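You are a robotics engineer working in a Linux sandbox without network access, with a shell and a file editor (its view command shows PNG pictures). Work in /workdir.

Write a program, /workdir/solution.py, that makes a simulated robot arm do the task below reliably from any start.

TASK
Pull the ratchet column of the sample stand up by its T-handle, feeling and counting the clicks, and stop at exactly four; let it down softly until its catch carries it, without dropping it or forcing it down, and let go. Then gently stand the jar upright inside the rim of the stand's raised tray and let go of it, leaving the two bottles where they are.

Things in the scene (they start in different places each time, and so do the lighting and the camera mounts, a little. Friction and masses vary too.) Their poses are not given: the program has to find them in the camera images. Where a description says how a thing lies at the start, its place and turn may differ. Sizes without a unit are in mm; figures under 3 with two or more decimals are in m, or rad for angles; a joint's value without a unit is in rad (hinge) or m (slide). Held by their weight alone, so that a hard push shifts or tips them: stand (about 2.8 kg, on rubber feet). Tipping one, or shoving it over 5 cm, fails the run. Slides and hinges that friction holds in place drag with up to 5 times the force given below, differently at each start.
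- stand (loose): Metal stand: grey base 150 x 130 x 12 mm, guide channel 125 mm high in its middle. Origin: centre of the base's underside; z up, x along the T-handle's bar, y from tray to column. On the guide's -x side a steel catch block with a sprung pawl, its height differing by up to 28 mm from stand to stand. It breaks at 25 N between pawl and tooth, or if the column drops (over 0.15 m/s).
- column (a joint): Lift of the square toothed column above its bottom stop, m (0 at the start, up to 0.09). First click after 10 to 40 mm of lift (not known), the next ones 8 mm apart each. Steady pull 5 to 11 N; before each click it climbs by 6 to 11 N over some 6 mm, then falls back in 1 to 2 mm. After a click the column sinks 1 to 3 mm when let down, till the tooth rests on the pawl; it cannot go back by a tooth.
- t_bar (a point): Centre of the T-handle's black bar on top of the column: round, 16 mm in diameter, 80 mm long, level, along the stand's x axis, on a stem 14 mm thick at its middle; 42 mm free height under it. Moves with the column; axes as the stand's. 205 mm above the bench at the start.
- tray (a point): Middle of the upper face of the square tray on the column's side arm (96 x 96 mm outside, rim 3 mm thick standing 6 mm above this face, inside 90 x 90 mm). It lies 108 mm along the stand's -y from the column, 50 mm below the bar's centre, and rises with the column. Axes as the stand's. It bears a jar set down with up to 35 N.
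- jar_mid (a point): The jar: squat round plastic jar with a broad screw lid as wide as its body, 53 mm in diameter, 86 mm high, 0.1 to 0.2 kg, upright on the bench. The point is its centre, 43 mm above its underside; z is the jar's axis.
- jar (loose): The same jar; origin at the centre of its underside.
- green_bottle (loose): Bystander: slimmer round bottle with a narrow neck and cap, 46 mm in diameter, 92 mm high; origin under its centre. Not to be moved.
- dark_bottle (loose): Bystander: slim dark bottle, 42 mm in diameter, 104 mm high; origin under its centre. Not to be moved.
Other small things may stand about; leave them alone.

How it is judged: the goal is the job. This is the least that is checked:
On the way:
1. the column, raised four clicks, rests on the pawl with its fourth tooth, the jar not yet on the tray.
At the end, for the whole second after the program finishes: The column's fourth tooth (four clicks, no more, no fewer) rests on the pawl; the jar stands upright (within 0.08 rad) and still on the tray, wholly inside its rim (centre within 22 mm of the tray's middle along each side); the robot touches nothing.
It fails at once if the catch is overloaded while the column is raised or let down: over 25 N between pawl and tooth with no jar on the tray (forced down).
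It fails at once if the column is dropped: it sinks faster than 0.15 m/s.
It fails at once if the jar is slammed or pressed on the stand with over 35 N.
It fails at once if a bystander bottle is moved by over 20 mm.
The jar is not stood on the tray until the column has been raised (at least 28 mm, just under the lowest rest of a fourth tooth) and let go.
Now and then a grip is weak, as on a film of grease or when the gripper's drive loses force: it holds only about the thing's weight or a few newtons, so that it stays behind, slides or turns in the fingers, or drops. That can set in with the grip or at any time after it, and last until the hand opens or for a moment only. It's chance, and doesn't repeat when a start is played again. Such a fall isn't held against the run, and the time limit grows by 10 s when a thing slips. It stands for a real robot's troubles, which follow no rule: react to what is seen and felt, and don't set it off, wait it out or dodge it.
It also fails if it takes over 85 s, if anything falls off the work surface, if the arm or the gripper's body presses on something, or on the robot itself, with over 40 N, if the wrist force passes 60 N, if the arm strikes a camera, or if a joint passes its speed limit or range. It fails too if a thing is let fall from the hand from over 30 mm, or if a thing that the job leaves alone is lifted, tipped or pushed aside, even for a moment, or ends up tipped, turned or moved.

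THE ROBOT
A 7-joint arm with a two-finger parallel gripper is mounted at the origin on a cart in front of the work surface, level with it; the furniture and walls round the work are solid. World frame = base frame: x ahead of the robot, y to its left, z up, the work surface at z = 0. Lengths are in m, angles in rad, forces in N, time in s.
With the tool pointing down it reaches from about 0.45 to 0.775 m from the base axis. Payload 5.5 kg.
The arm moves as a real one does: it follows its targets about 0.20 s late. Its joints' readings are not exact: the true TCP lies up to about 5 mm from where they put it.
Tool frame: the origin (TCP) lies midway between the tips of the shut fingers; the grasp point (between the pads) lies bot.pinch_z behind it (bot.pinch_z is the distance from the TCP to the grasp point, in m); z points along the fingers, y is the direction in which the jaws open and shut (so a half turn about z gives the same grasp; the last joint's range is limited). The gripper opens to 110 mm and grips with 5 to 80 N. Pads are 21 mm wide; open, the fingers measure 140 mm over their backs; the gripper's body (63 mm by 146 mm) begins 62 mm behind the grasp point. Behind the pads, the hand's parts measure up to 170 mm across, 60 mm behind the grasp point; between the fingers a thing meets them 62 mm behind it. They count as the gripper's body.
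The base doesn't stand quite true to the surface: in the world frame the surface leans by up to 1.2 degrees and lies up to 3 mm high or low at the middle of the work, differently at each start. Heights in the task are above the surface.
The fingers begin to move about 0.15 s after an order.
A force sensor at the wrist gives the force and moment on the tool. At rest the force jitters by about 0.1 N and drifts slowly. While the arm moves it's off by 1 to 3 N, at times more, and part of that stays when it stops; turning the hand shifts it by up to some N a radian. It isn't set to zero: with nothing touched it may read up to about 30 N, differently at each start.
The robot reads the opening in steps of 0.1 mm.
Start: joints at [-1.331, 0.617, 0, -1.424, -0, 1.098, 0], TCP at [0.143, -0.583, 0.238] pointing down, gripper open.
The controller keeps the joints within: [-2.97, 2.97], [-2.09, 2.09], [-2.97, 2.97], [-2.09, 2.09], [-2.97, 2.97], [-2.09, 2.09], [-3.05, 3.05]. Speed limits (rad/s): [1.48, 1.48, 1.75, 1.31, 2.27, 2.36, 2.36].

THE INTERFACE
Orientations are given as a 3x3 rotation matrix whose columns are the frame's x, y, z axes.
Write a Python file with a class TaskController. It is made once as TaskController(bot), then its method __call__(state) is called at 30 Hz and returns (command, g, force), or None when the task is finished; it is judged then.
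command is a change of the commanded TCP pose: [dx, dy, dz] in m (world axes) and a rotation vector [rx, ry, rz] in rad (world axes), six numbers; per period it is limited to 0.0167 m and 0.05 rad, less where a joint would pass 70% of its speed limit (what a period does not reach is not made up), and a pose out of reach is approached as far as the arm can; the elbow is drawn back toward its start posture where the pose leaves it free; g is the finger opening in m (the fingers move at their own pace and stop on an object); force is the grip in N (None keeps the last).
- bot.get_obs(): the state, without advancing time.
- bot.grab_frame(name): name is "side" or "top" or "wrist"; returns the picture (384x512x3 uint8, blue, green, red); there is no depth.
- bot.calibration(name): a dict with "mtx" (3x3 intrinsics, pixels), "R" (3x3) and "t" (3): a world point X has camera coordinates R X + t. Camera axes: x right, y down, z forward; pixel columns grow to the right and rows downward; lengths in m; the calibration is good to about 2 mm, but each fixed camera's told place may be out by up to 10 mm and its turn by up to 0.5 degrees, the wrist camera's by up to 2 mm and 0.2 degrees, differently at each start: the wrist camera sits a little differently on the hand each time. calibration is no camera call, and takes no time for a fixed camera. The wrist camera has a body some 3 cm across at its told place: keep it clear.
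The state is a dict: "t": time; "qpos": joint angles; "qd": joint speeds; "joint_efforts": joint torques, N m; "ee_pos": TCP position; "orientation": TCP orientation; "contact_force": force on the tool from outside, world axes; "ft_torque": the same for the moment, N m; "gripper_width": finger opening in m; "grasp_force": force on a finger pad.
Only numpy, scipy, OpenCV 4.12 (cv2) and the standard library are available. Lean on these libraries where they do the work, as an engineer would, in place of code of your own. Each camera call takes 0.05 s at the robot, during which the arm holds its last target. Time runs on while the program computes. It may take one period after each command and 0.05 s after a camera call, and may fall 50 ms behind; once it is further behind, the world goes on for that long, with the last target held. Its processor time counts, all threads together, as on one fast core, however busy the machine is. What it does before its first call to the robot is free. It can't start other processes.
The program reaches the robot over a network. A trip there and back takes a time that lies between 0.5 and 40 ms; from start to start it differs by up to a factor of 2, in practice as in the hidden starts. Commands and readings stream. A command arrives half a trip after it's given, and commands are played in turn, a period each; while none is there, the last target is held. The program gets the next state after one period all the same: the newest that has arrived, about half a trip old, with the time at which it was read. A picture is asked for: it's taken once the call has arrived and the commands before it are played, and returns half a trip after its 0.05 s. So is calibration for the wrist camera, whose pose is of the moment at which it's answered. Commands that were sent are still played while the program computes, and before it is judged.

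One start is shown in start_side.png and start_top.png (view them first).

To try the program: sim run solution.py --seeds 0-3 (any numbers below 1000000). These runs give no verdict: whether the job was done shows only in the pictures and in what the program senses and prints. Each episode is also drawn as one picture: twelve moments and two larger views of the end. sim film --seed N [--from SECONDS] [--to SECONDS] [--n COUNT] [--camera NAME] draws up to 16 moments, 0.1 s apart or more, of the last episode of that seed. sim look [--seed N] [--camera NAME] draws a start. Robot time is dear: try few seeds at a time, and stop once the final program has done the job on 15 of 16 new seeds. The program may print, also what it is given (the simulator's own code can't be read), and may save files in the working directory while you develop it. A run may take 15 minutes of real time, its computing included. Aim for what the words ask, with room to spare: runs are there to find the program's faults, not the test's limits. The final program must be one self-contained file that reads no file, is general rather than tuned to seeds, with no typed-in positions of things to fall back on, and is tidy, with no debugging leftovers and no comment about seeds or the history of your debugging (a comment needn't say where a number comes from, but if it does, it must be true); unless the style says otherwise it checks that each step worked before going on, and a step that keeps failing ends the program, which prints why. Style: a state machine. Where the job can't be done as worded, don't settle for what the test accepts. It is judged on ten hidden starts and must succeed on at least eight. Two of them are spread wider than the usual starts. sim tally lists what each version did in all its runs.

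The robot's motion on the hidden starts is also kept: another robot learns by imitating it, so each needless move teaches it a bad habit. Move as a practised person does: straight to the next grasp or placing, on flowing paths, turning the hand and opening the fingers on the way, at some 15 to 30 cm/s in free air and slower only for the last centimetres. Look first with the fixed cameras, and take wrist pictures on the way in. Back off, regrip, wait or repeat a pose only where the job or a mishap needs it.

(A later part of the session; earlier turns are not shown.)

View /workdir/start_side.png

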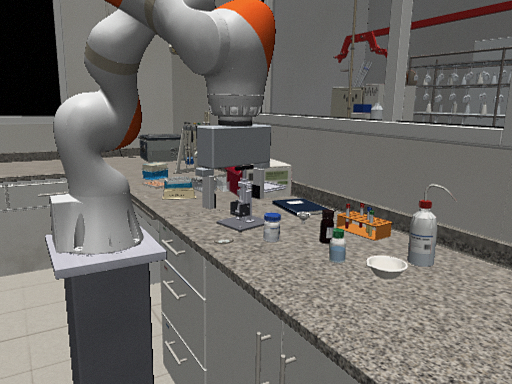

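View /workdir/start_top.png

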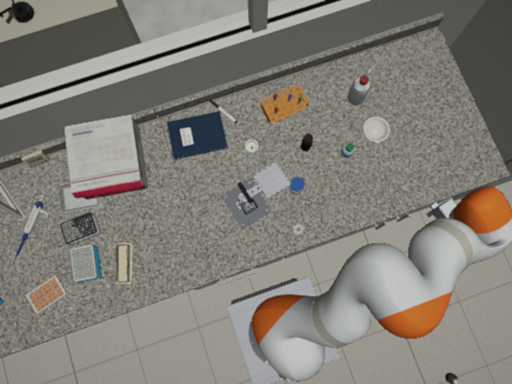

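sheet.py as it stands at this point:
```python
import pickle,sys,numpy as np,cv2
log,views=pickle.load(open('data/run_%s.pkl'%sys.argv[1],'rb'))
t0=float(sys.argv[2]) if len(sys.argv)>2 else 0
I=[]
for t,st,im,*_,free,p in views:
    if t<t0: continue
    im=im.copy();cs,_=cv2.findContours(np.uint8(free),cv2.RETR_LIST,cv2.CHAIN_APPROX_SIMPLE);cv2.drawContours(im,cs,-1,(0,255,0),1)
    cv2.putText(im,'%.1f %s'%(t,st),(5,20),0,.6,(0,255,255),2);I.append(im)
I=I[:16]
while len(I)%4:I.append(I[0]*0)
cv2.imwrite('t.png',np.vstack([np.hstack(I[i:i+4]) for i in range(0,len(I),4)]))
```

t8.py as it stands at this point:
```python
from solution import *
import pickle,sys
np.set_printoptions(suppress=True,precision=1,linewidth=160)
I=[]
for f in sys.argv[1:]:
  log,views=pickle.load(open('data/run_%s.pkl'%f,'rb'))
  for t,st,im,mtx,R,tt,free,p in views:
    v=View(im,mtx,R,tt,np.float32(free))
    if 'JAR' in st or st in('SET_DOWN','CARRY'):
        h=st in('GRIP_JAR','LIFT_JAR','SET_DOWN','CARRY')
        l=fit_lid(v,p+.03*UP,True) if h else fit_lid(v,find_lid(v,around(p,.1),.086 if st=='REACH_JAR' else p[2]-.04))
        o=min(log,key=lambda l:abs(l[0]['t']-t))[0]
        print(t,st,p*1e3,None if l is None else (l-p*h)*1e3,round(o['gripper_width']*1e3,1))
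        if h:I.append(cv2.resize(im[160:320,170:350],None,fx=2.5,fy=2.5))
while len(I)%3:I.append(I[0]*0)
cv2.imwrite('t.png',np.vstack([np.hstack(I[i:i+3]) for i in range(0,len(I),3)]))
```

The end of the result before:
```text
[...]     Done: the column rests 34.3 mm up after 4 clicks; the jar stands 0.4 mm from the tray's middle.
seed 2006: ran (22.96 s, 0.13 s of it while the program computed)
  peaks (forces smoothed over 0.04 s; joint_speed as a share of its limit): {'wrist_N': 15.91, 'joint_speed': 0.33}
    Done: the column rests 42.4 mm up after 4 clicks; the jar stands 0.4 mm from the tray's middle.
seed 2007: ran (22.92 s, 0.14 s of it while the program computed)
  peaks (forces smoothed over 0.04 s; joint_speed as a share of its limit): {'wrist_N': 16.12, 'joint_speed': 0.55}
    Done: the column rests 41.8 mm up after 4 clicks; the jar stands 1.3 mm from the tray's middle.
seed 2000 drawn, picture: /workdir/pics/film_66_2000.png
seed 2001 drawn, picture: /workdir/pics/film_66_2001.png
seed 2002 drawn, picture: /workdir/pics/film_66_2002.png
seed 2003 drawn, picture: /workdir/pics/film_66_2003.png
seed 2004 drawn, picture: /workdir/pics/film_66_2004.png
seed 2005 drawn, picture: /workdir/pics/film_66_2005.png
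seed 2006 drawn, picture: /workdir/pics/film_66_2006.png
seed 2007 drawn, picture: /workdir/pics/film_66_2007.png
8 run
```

```bash
cd /workdir; sim film --seed 2003 --from 18 --to 25.5 --n 16 --camera wrist; python3 sheet.py 222100377 18
```

View /workdir/t.png

```text
picture: /workdir/pics/part_2_2003.png
```

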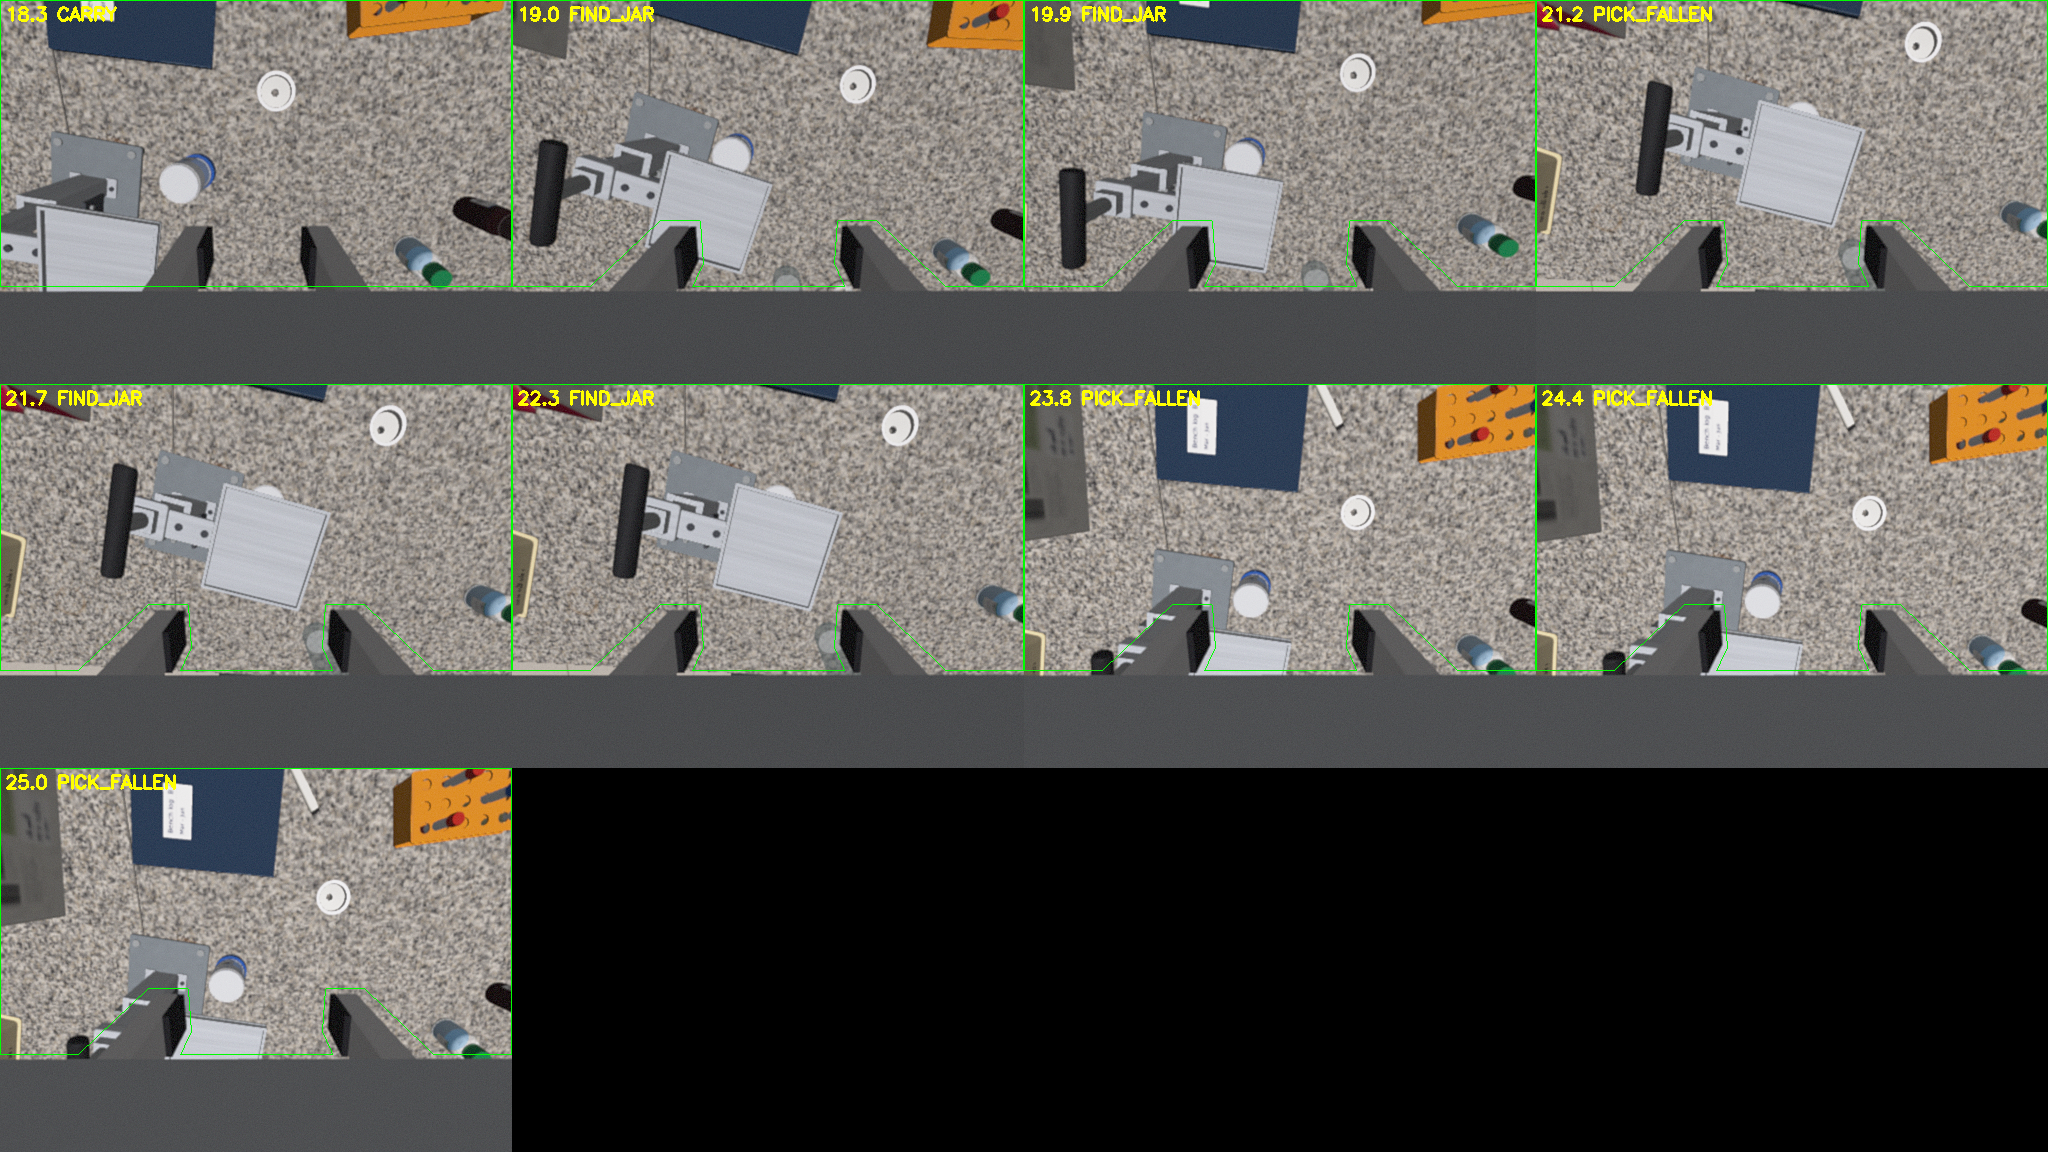

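View /workdir/pics/part_2_2003.png

```bash
cd /workdir; sim run solution.py --seeds 2008-2015 | grep -v printed
```

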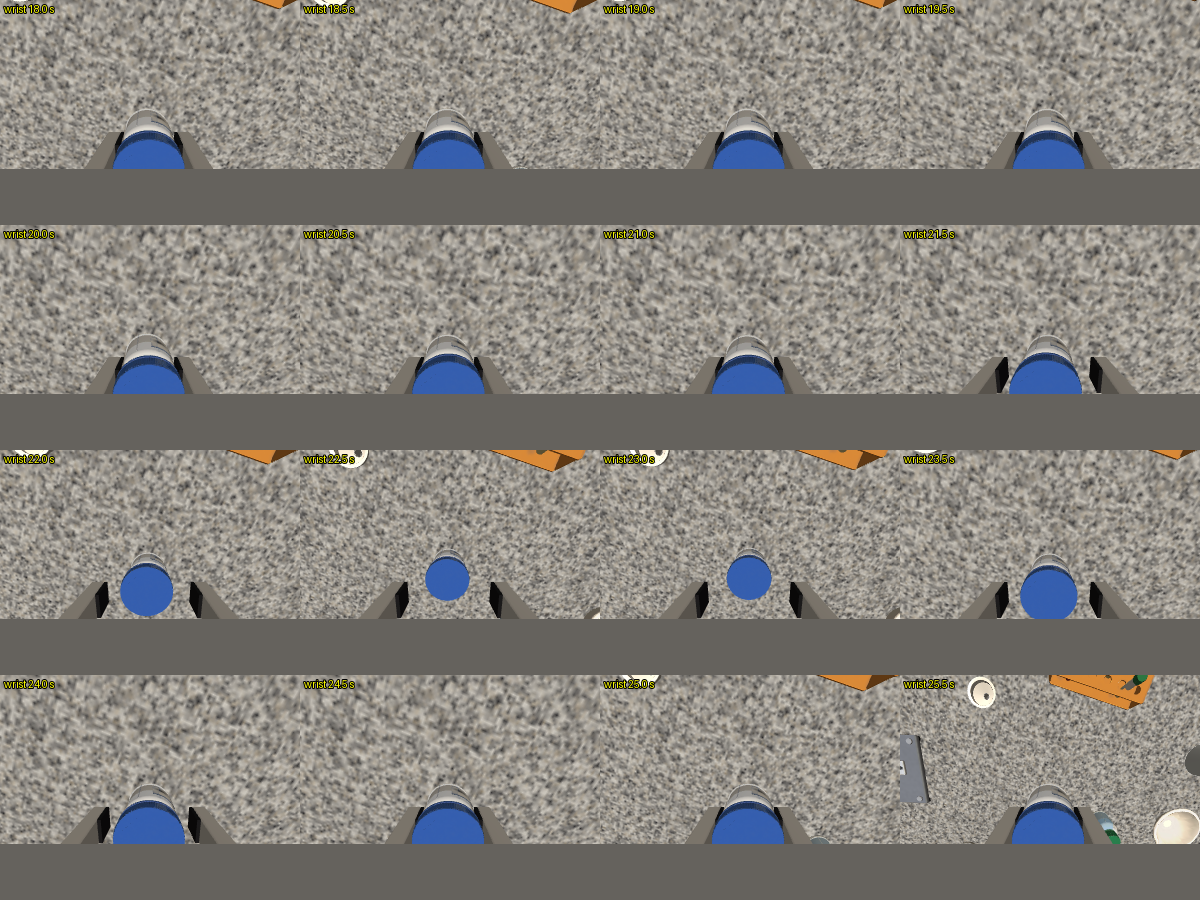

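```text
seed 2008: ran (24.37 s, 0.14 s of it while the program computed)
  peaks (forces smoothed over 0.04 s; joint_speed as a share of its limit): {'wrist_N': 18.17, 'joint_speed': 0.4}
    Done: the column rests 40.8 mm up after 4 clicks; the jar stands 1.5 mm from the tray's middle.
seed 2009: ran (23.57 s, 0.15 s of it while the program computed)
  peaks (forces smoothed over 0.04 s; joint_speed as a share of its limit): {'wrist_N': 19.7, 'joint_speed': 0.28}
    Done: the column rests 42.2 mm up after 4 clicks; the jar stands 1.0 mm from the tray's middle.
seed 2010: ran (24.66 s, 0.14 s of it while the program computed)
  peaks (forces smoothed over 0.04 s; joint_speed as a share of its limit): {'wrist_N': 19.12, 'joint_speed': 0.45}
    Done: the column rests 58.0 mm up after 4 clicks; the jar stands 2.5 mm from the tray's middle.
seed 2011: ran (30.22 s, 0.16 s of it while the program computed)
  peaks (forces smoothed over 0.04 s; joint_speed as a share of its limit): {'wrist_N': 18.95, 'joint_speed': 0.32}
    The jar slips; gripping it again.
    Done: the column rests 51.3 mm up after 4 clicks; the jar stands 0.7 mm from the tray's middle.
seed 2012: ran (25.89 s, 0.13 s of it while the program computed)
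  peaks (forces smoothed over 0.04 s; joint_speed as a share of its limit): {'wrist_N': 15.1, 'joint_speed': 0.35}
    Done: the column rests 57.2 mm up after 4 clicks; the jar stands 0.4 mm from the tray's middle.
seed 2013: ran (26.33 s, 0.15 s of it while the program computed)
  peaks (forces smoothed over 0.04 s; joint_speed as a share of its limit): {'wrist_N': 16.12, 'joint_speed': 0.29}
    Done: the column rests 56.7 mm up after 4 clicks; the jar stands 2.3 mm from the tray's middle.
seed 2014: ran (24.82 s, 0.14 s of it while the program computed)
  peaks (forces smoothed over 0.04 s; joint_speed as a share of its limit): {'wrist_N': 19.26, 'joint_speed': 0.3}
    Done: the column rests 55.8 mm up after 4 clicks; the jar stands 0.5 mm from the tray's middle.
seed 2015: ran (30.79 s, 0.14 s of it while the program computed)
  peaks (forces smoothed over 0.04 s; joint_speed as a share of its limit): {'wrist_N': 17.01, 'joint_speed': 0.4}
    The jar slips; gripping it again.
    Done: the column rests 38.8 mm up after 4 clicks; the jar stands 1.2 mm from the tray's middle.
seed 2008 drawn, picture: /workdir/pics/film_74_2008.png
seed 2009 drawn, picture: /workdir/pics/film_74_2009.png
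seed 2010 drawn, picture: /workdir/pics/film_74_2010.png
seed 2011 drawn, picture: /workdir/pics/film_74_2011.png
seed 2012 drawn, picture: /workdir/pics/film_74_2012.png
seed 2013 drawn, picture: /workdir/pics/film_74_2013.png
seed 2014 drawn, picture: /workdir/pics/film_74_2014.png
seed 2015 drawn, picture: /workdir/pics/film_74_2015.png
8 run
```

```bash
cd /workdir; for s in 2003 2011 2015; do sim run dev.py --seeds $s | grep -E 'seed .*ran|slips|REACH_BAR'; done
```

```text
seed 2003: ran (24.23 s, 0.18 s of it while the program computed)
    222362110 REACH_BAR@0.0 GRIP_BAR@4.3 PULL@5.3 LET_DOWN@11.9 RELEASE_BAR@13.4 REACH_JAR@13.7 GRIP_JAR@16.6 LIFT_JAR@17.5 CARRY@18.0 SET_DOWN@19.8 RELEASE_JAR@21.6 DONE@22.8
seed 2011: ran (23.31 s, 0.14 s of it while the program computed)
    222399819 REACH_BAR@0.0 GRIP_BAR@4.1 PULL@5.1 LET_DOWN@10.9 RELEASE_BAR@12.4 REACH_JAR@12.6 GRIP_JAR@15.7 LIFT_JAR@16.6 CARRY@17.1 SET_DOWN@18.9 RELEASE_JAR@20.7 DONE@21.9
seed 2015: ran (22.55 s, 0.2 s of it while the program computed)
    222436270 REACH_BAR@0.0 GRIP_BAR@4.6 PULL@5.6 LET_DOWN@9.9 RELEASE_BAR@11.3 REACH_JAR@11.5 GRIP_JAR@14.4 LIFT_JAR@15.5 CARRY@16.0 SET_DOWN@17.6 RELEASE_JAR@19.9 DONE@21.1
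```

```bash
cd /workdir; python3 t8.py 222362110 222399819 222436270 | grep -E 'GRIP|LIFT|SET'; sim tally | tail -15; python3 - <<'E'
import cv2,numpy as np,glob
F=[f for s in range(2000,2016) for f in glob.glob('/workdir/pics/film_66_%d.png'%s)+glob.glob('/workdir/pics/film_74_%d.png'%s)]
I=[cv2.resize(cv2.imread(f)[675:],(660,248),interpolation=cv2.INTER_AREA) for f in F];I+=[I[0]*0]*2
cv2.imwrite('/workdir/t.png',np.vstack([np.hstack(I[i:i+3]) for i in range(0,18,3)]))
E
grep -nE 'seed|debug|open\(|pickle|import' solution.py; awk 'length>116' solution.py
```

View /workdir/t.png

```text
17.5167 GRIP_JAR [ 579.6 -298.7   54.6] [ 0.   0.  27.9] 48.3
18.0167 LIFT_JAR [ 579.3 -298.5   66.6] [ 0.   0.  27.9] 48.3
19.7833 SET_DOWN [513.9 -99.5 298.3] [ 0.  0. 28.] 48.3
16.6417 GRIP_JAR [ 349.7 -376.4   53.5] [ 0.   0.  28.2] 49.1
17.1417 LIFT_JAR [ 349.6 -376.2   64.8] [ 0.   0.  28.2] 49.1
18.8667 SET_DOWN [ 496.5 -155.3  291. ] [ 0.   0.  28.2] 49.1
15.4583 GRIP_JAR [ 579.2 -222.8   56.3] [ 0.   0.  28.6] 48.9
15.9583 LIFT_JAR [ 579.  -222.7   68.6] [ 0.   0.  28.8] 48.9
17.5917 SET_DOWN [472.  -20.5 277.2] [ 0.   0.  29.2] 48.9
versions 1-14: 37 runs
version 15, dev.py: 4 runs, on seeds 177,189-190,195; peak wrist force 19 N, highest fall 0 mm, largest shift of a thing to be left alone 0 mm
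version 16, dev_f.py: 1 runs, on seeds 10; peak wrist force 18 N, highest fall 0 mm, largest shift of a thing to be left alone 0 mm
version 17, dev_f.py: 1 runs, on seeds 3; peak wrist force 20 N, highest fall 0 mm, largest shift of a thing to be left alone 0 mm
version 18, dev_f.py: 1 runs, on seeds 2; peak wrist force 18 N, highest fall 0 mm, largest shift of a thing to be left alone 0 mm
version 19, dev_l.py: 1 runs, on seeds 195; peak wrist force 19 N, highest fall 0 mm, largest shift of a thing to be left alone 0 mm
version 20, solution.py: 8 runs, on seeds 1000-1007; peak wrist force 20 N, highest fall 0 mm, largest shift of a thing to be left alone 0 mm
version 21, dev.py: 2 runs, on seeds 195,1001; peak wrist force 19 N, highest fall 0 mm, largest shift of a thing to be left alone 0 mm
version 22, dev_f.py: 1 runs, on seeds 7; peak wrist force 18 N, highest fall 122 mm, largest shift of a thing to be left alone 0 mm
version 23, dev_f.py: 1 runs, on seeds 3; peak wrist force 20 N, highest fall 0 mm, largest shift of a thing to be left alone 0 mm
version 24, dev_f.py: 1 runs, on seeds 7; peak wrist force 18 N, highest fall 138 mm, largest shift of a thing to be left alone 0 mm
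version 25, solution.py as it stands: 16 runs, on seeds 2000-2015; peak wrist force 20 N, highest fall 0 mm, largest shift of a thing to be left alone 0 mm
version 26, dev.py: 3 runs, on seeds 2003,2011,2015; peak wrist force 19 N, highest fall 0 mm, largest shift of a thing to be left alone 0 mm
7:from collections import deque
8:from enum import Enum, auto
10:import cv2
11:import numpy as np
12:from scipy.optimize import least_squares
13:from scipy.spatial.transform import Rotation
858:    def open(self, opening, clear):
1019:        yield from self.open(BAR_OPENING, 0.024)
1071:            yield from self.open(JAR_OPENING, 0.062)
1161:        yield from self.open(JAR_OPENING, 0.062)
1172:        yield from self.open(JAR_OPENING, 0.062)
```

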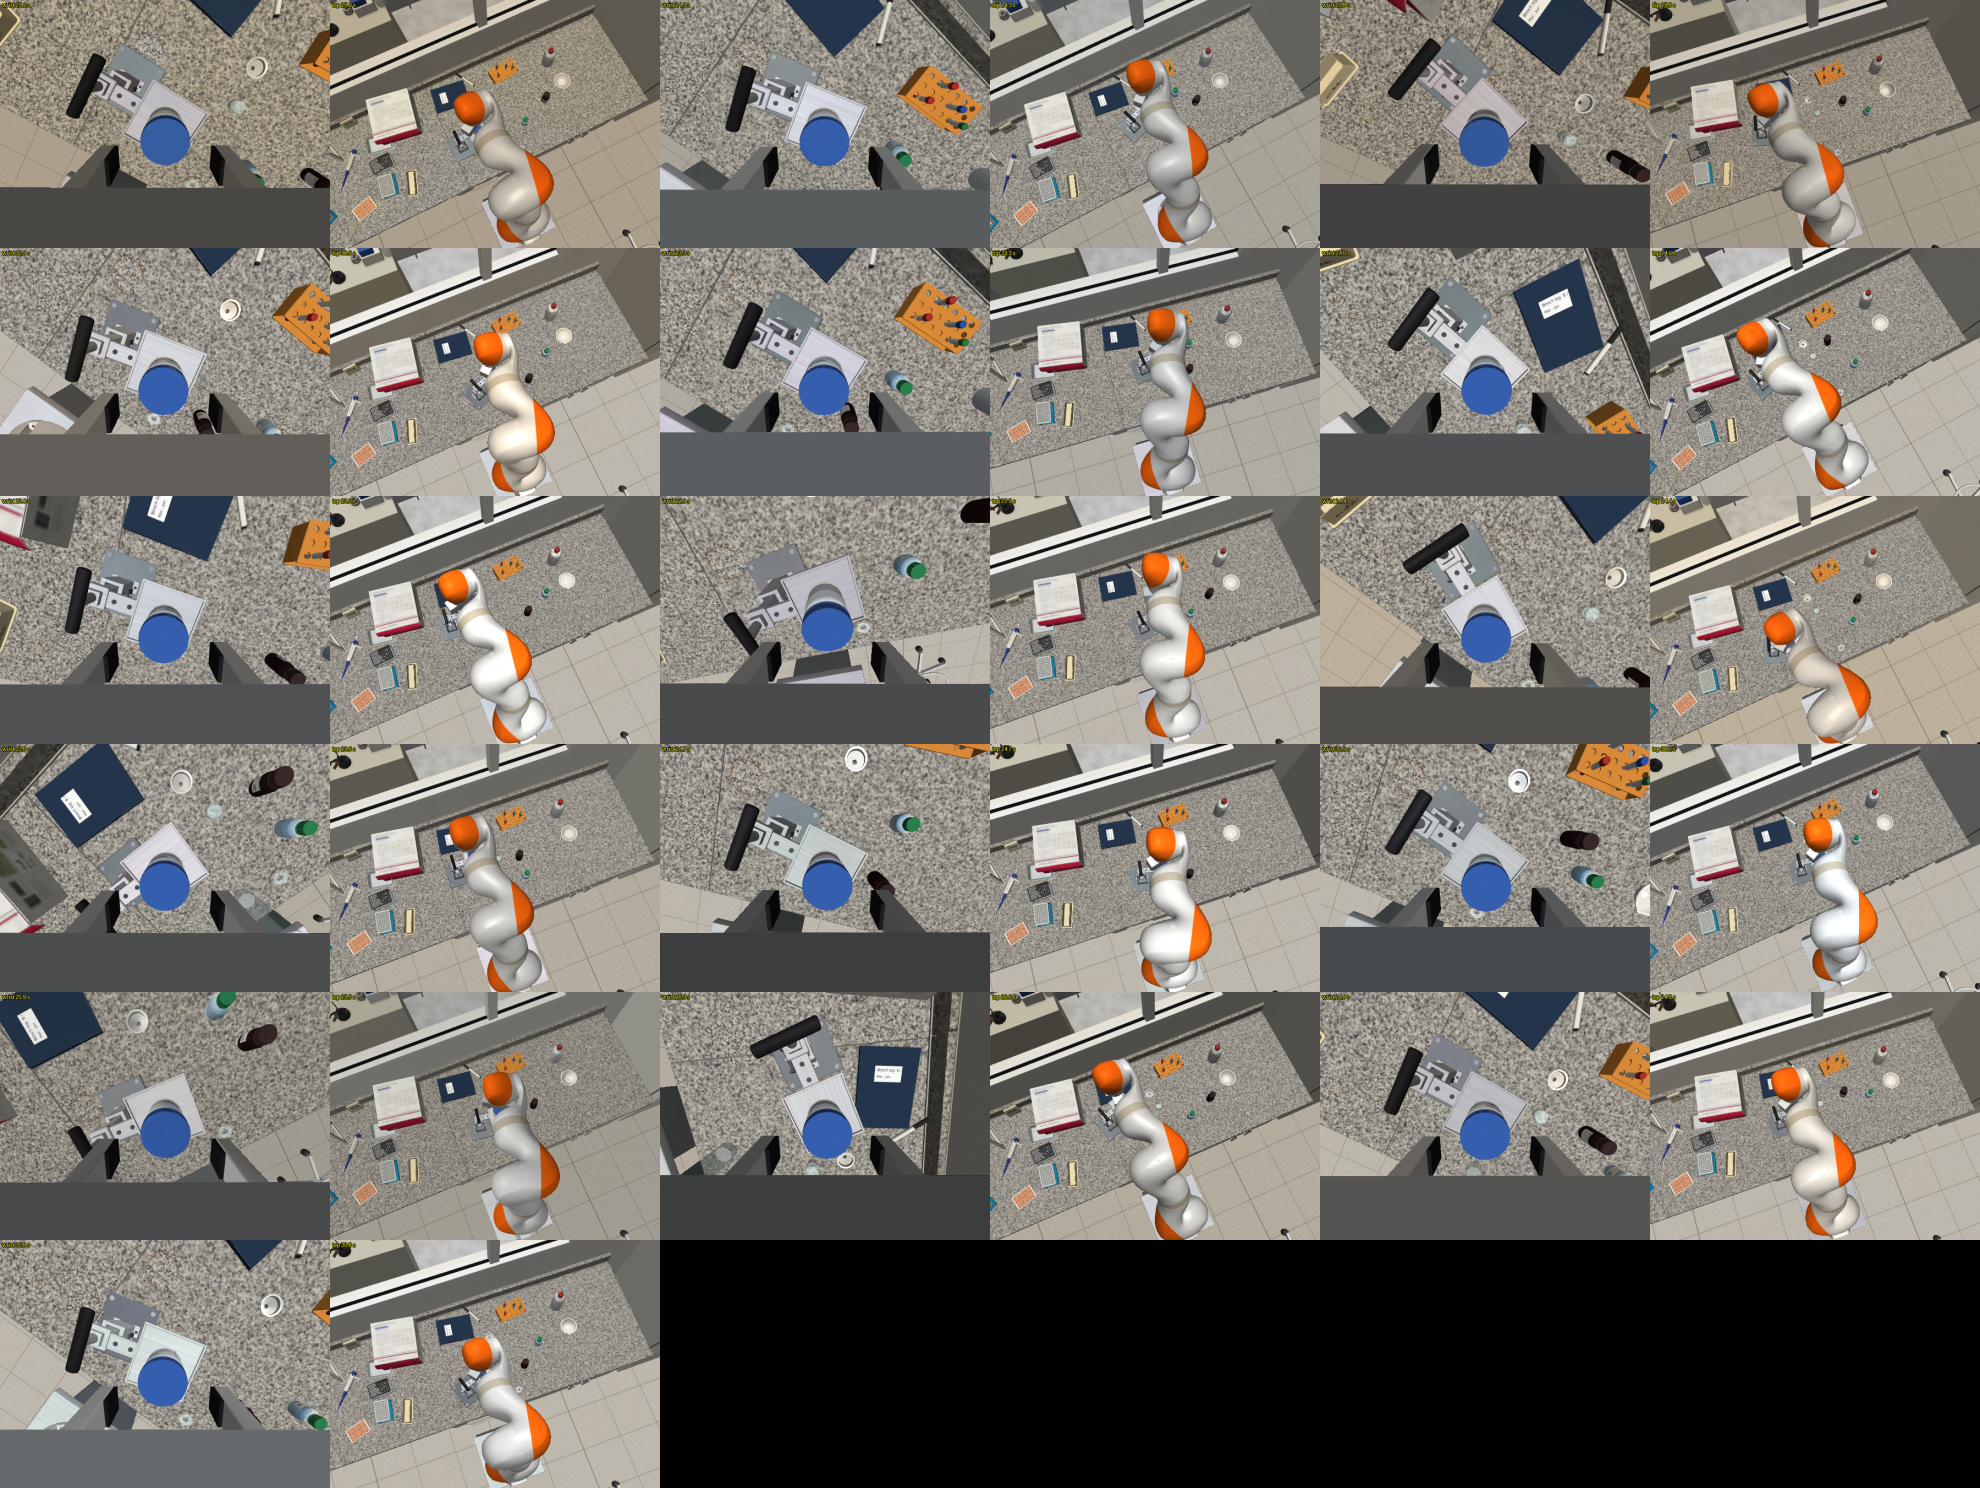

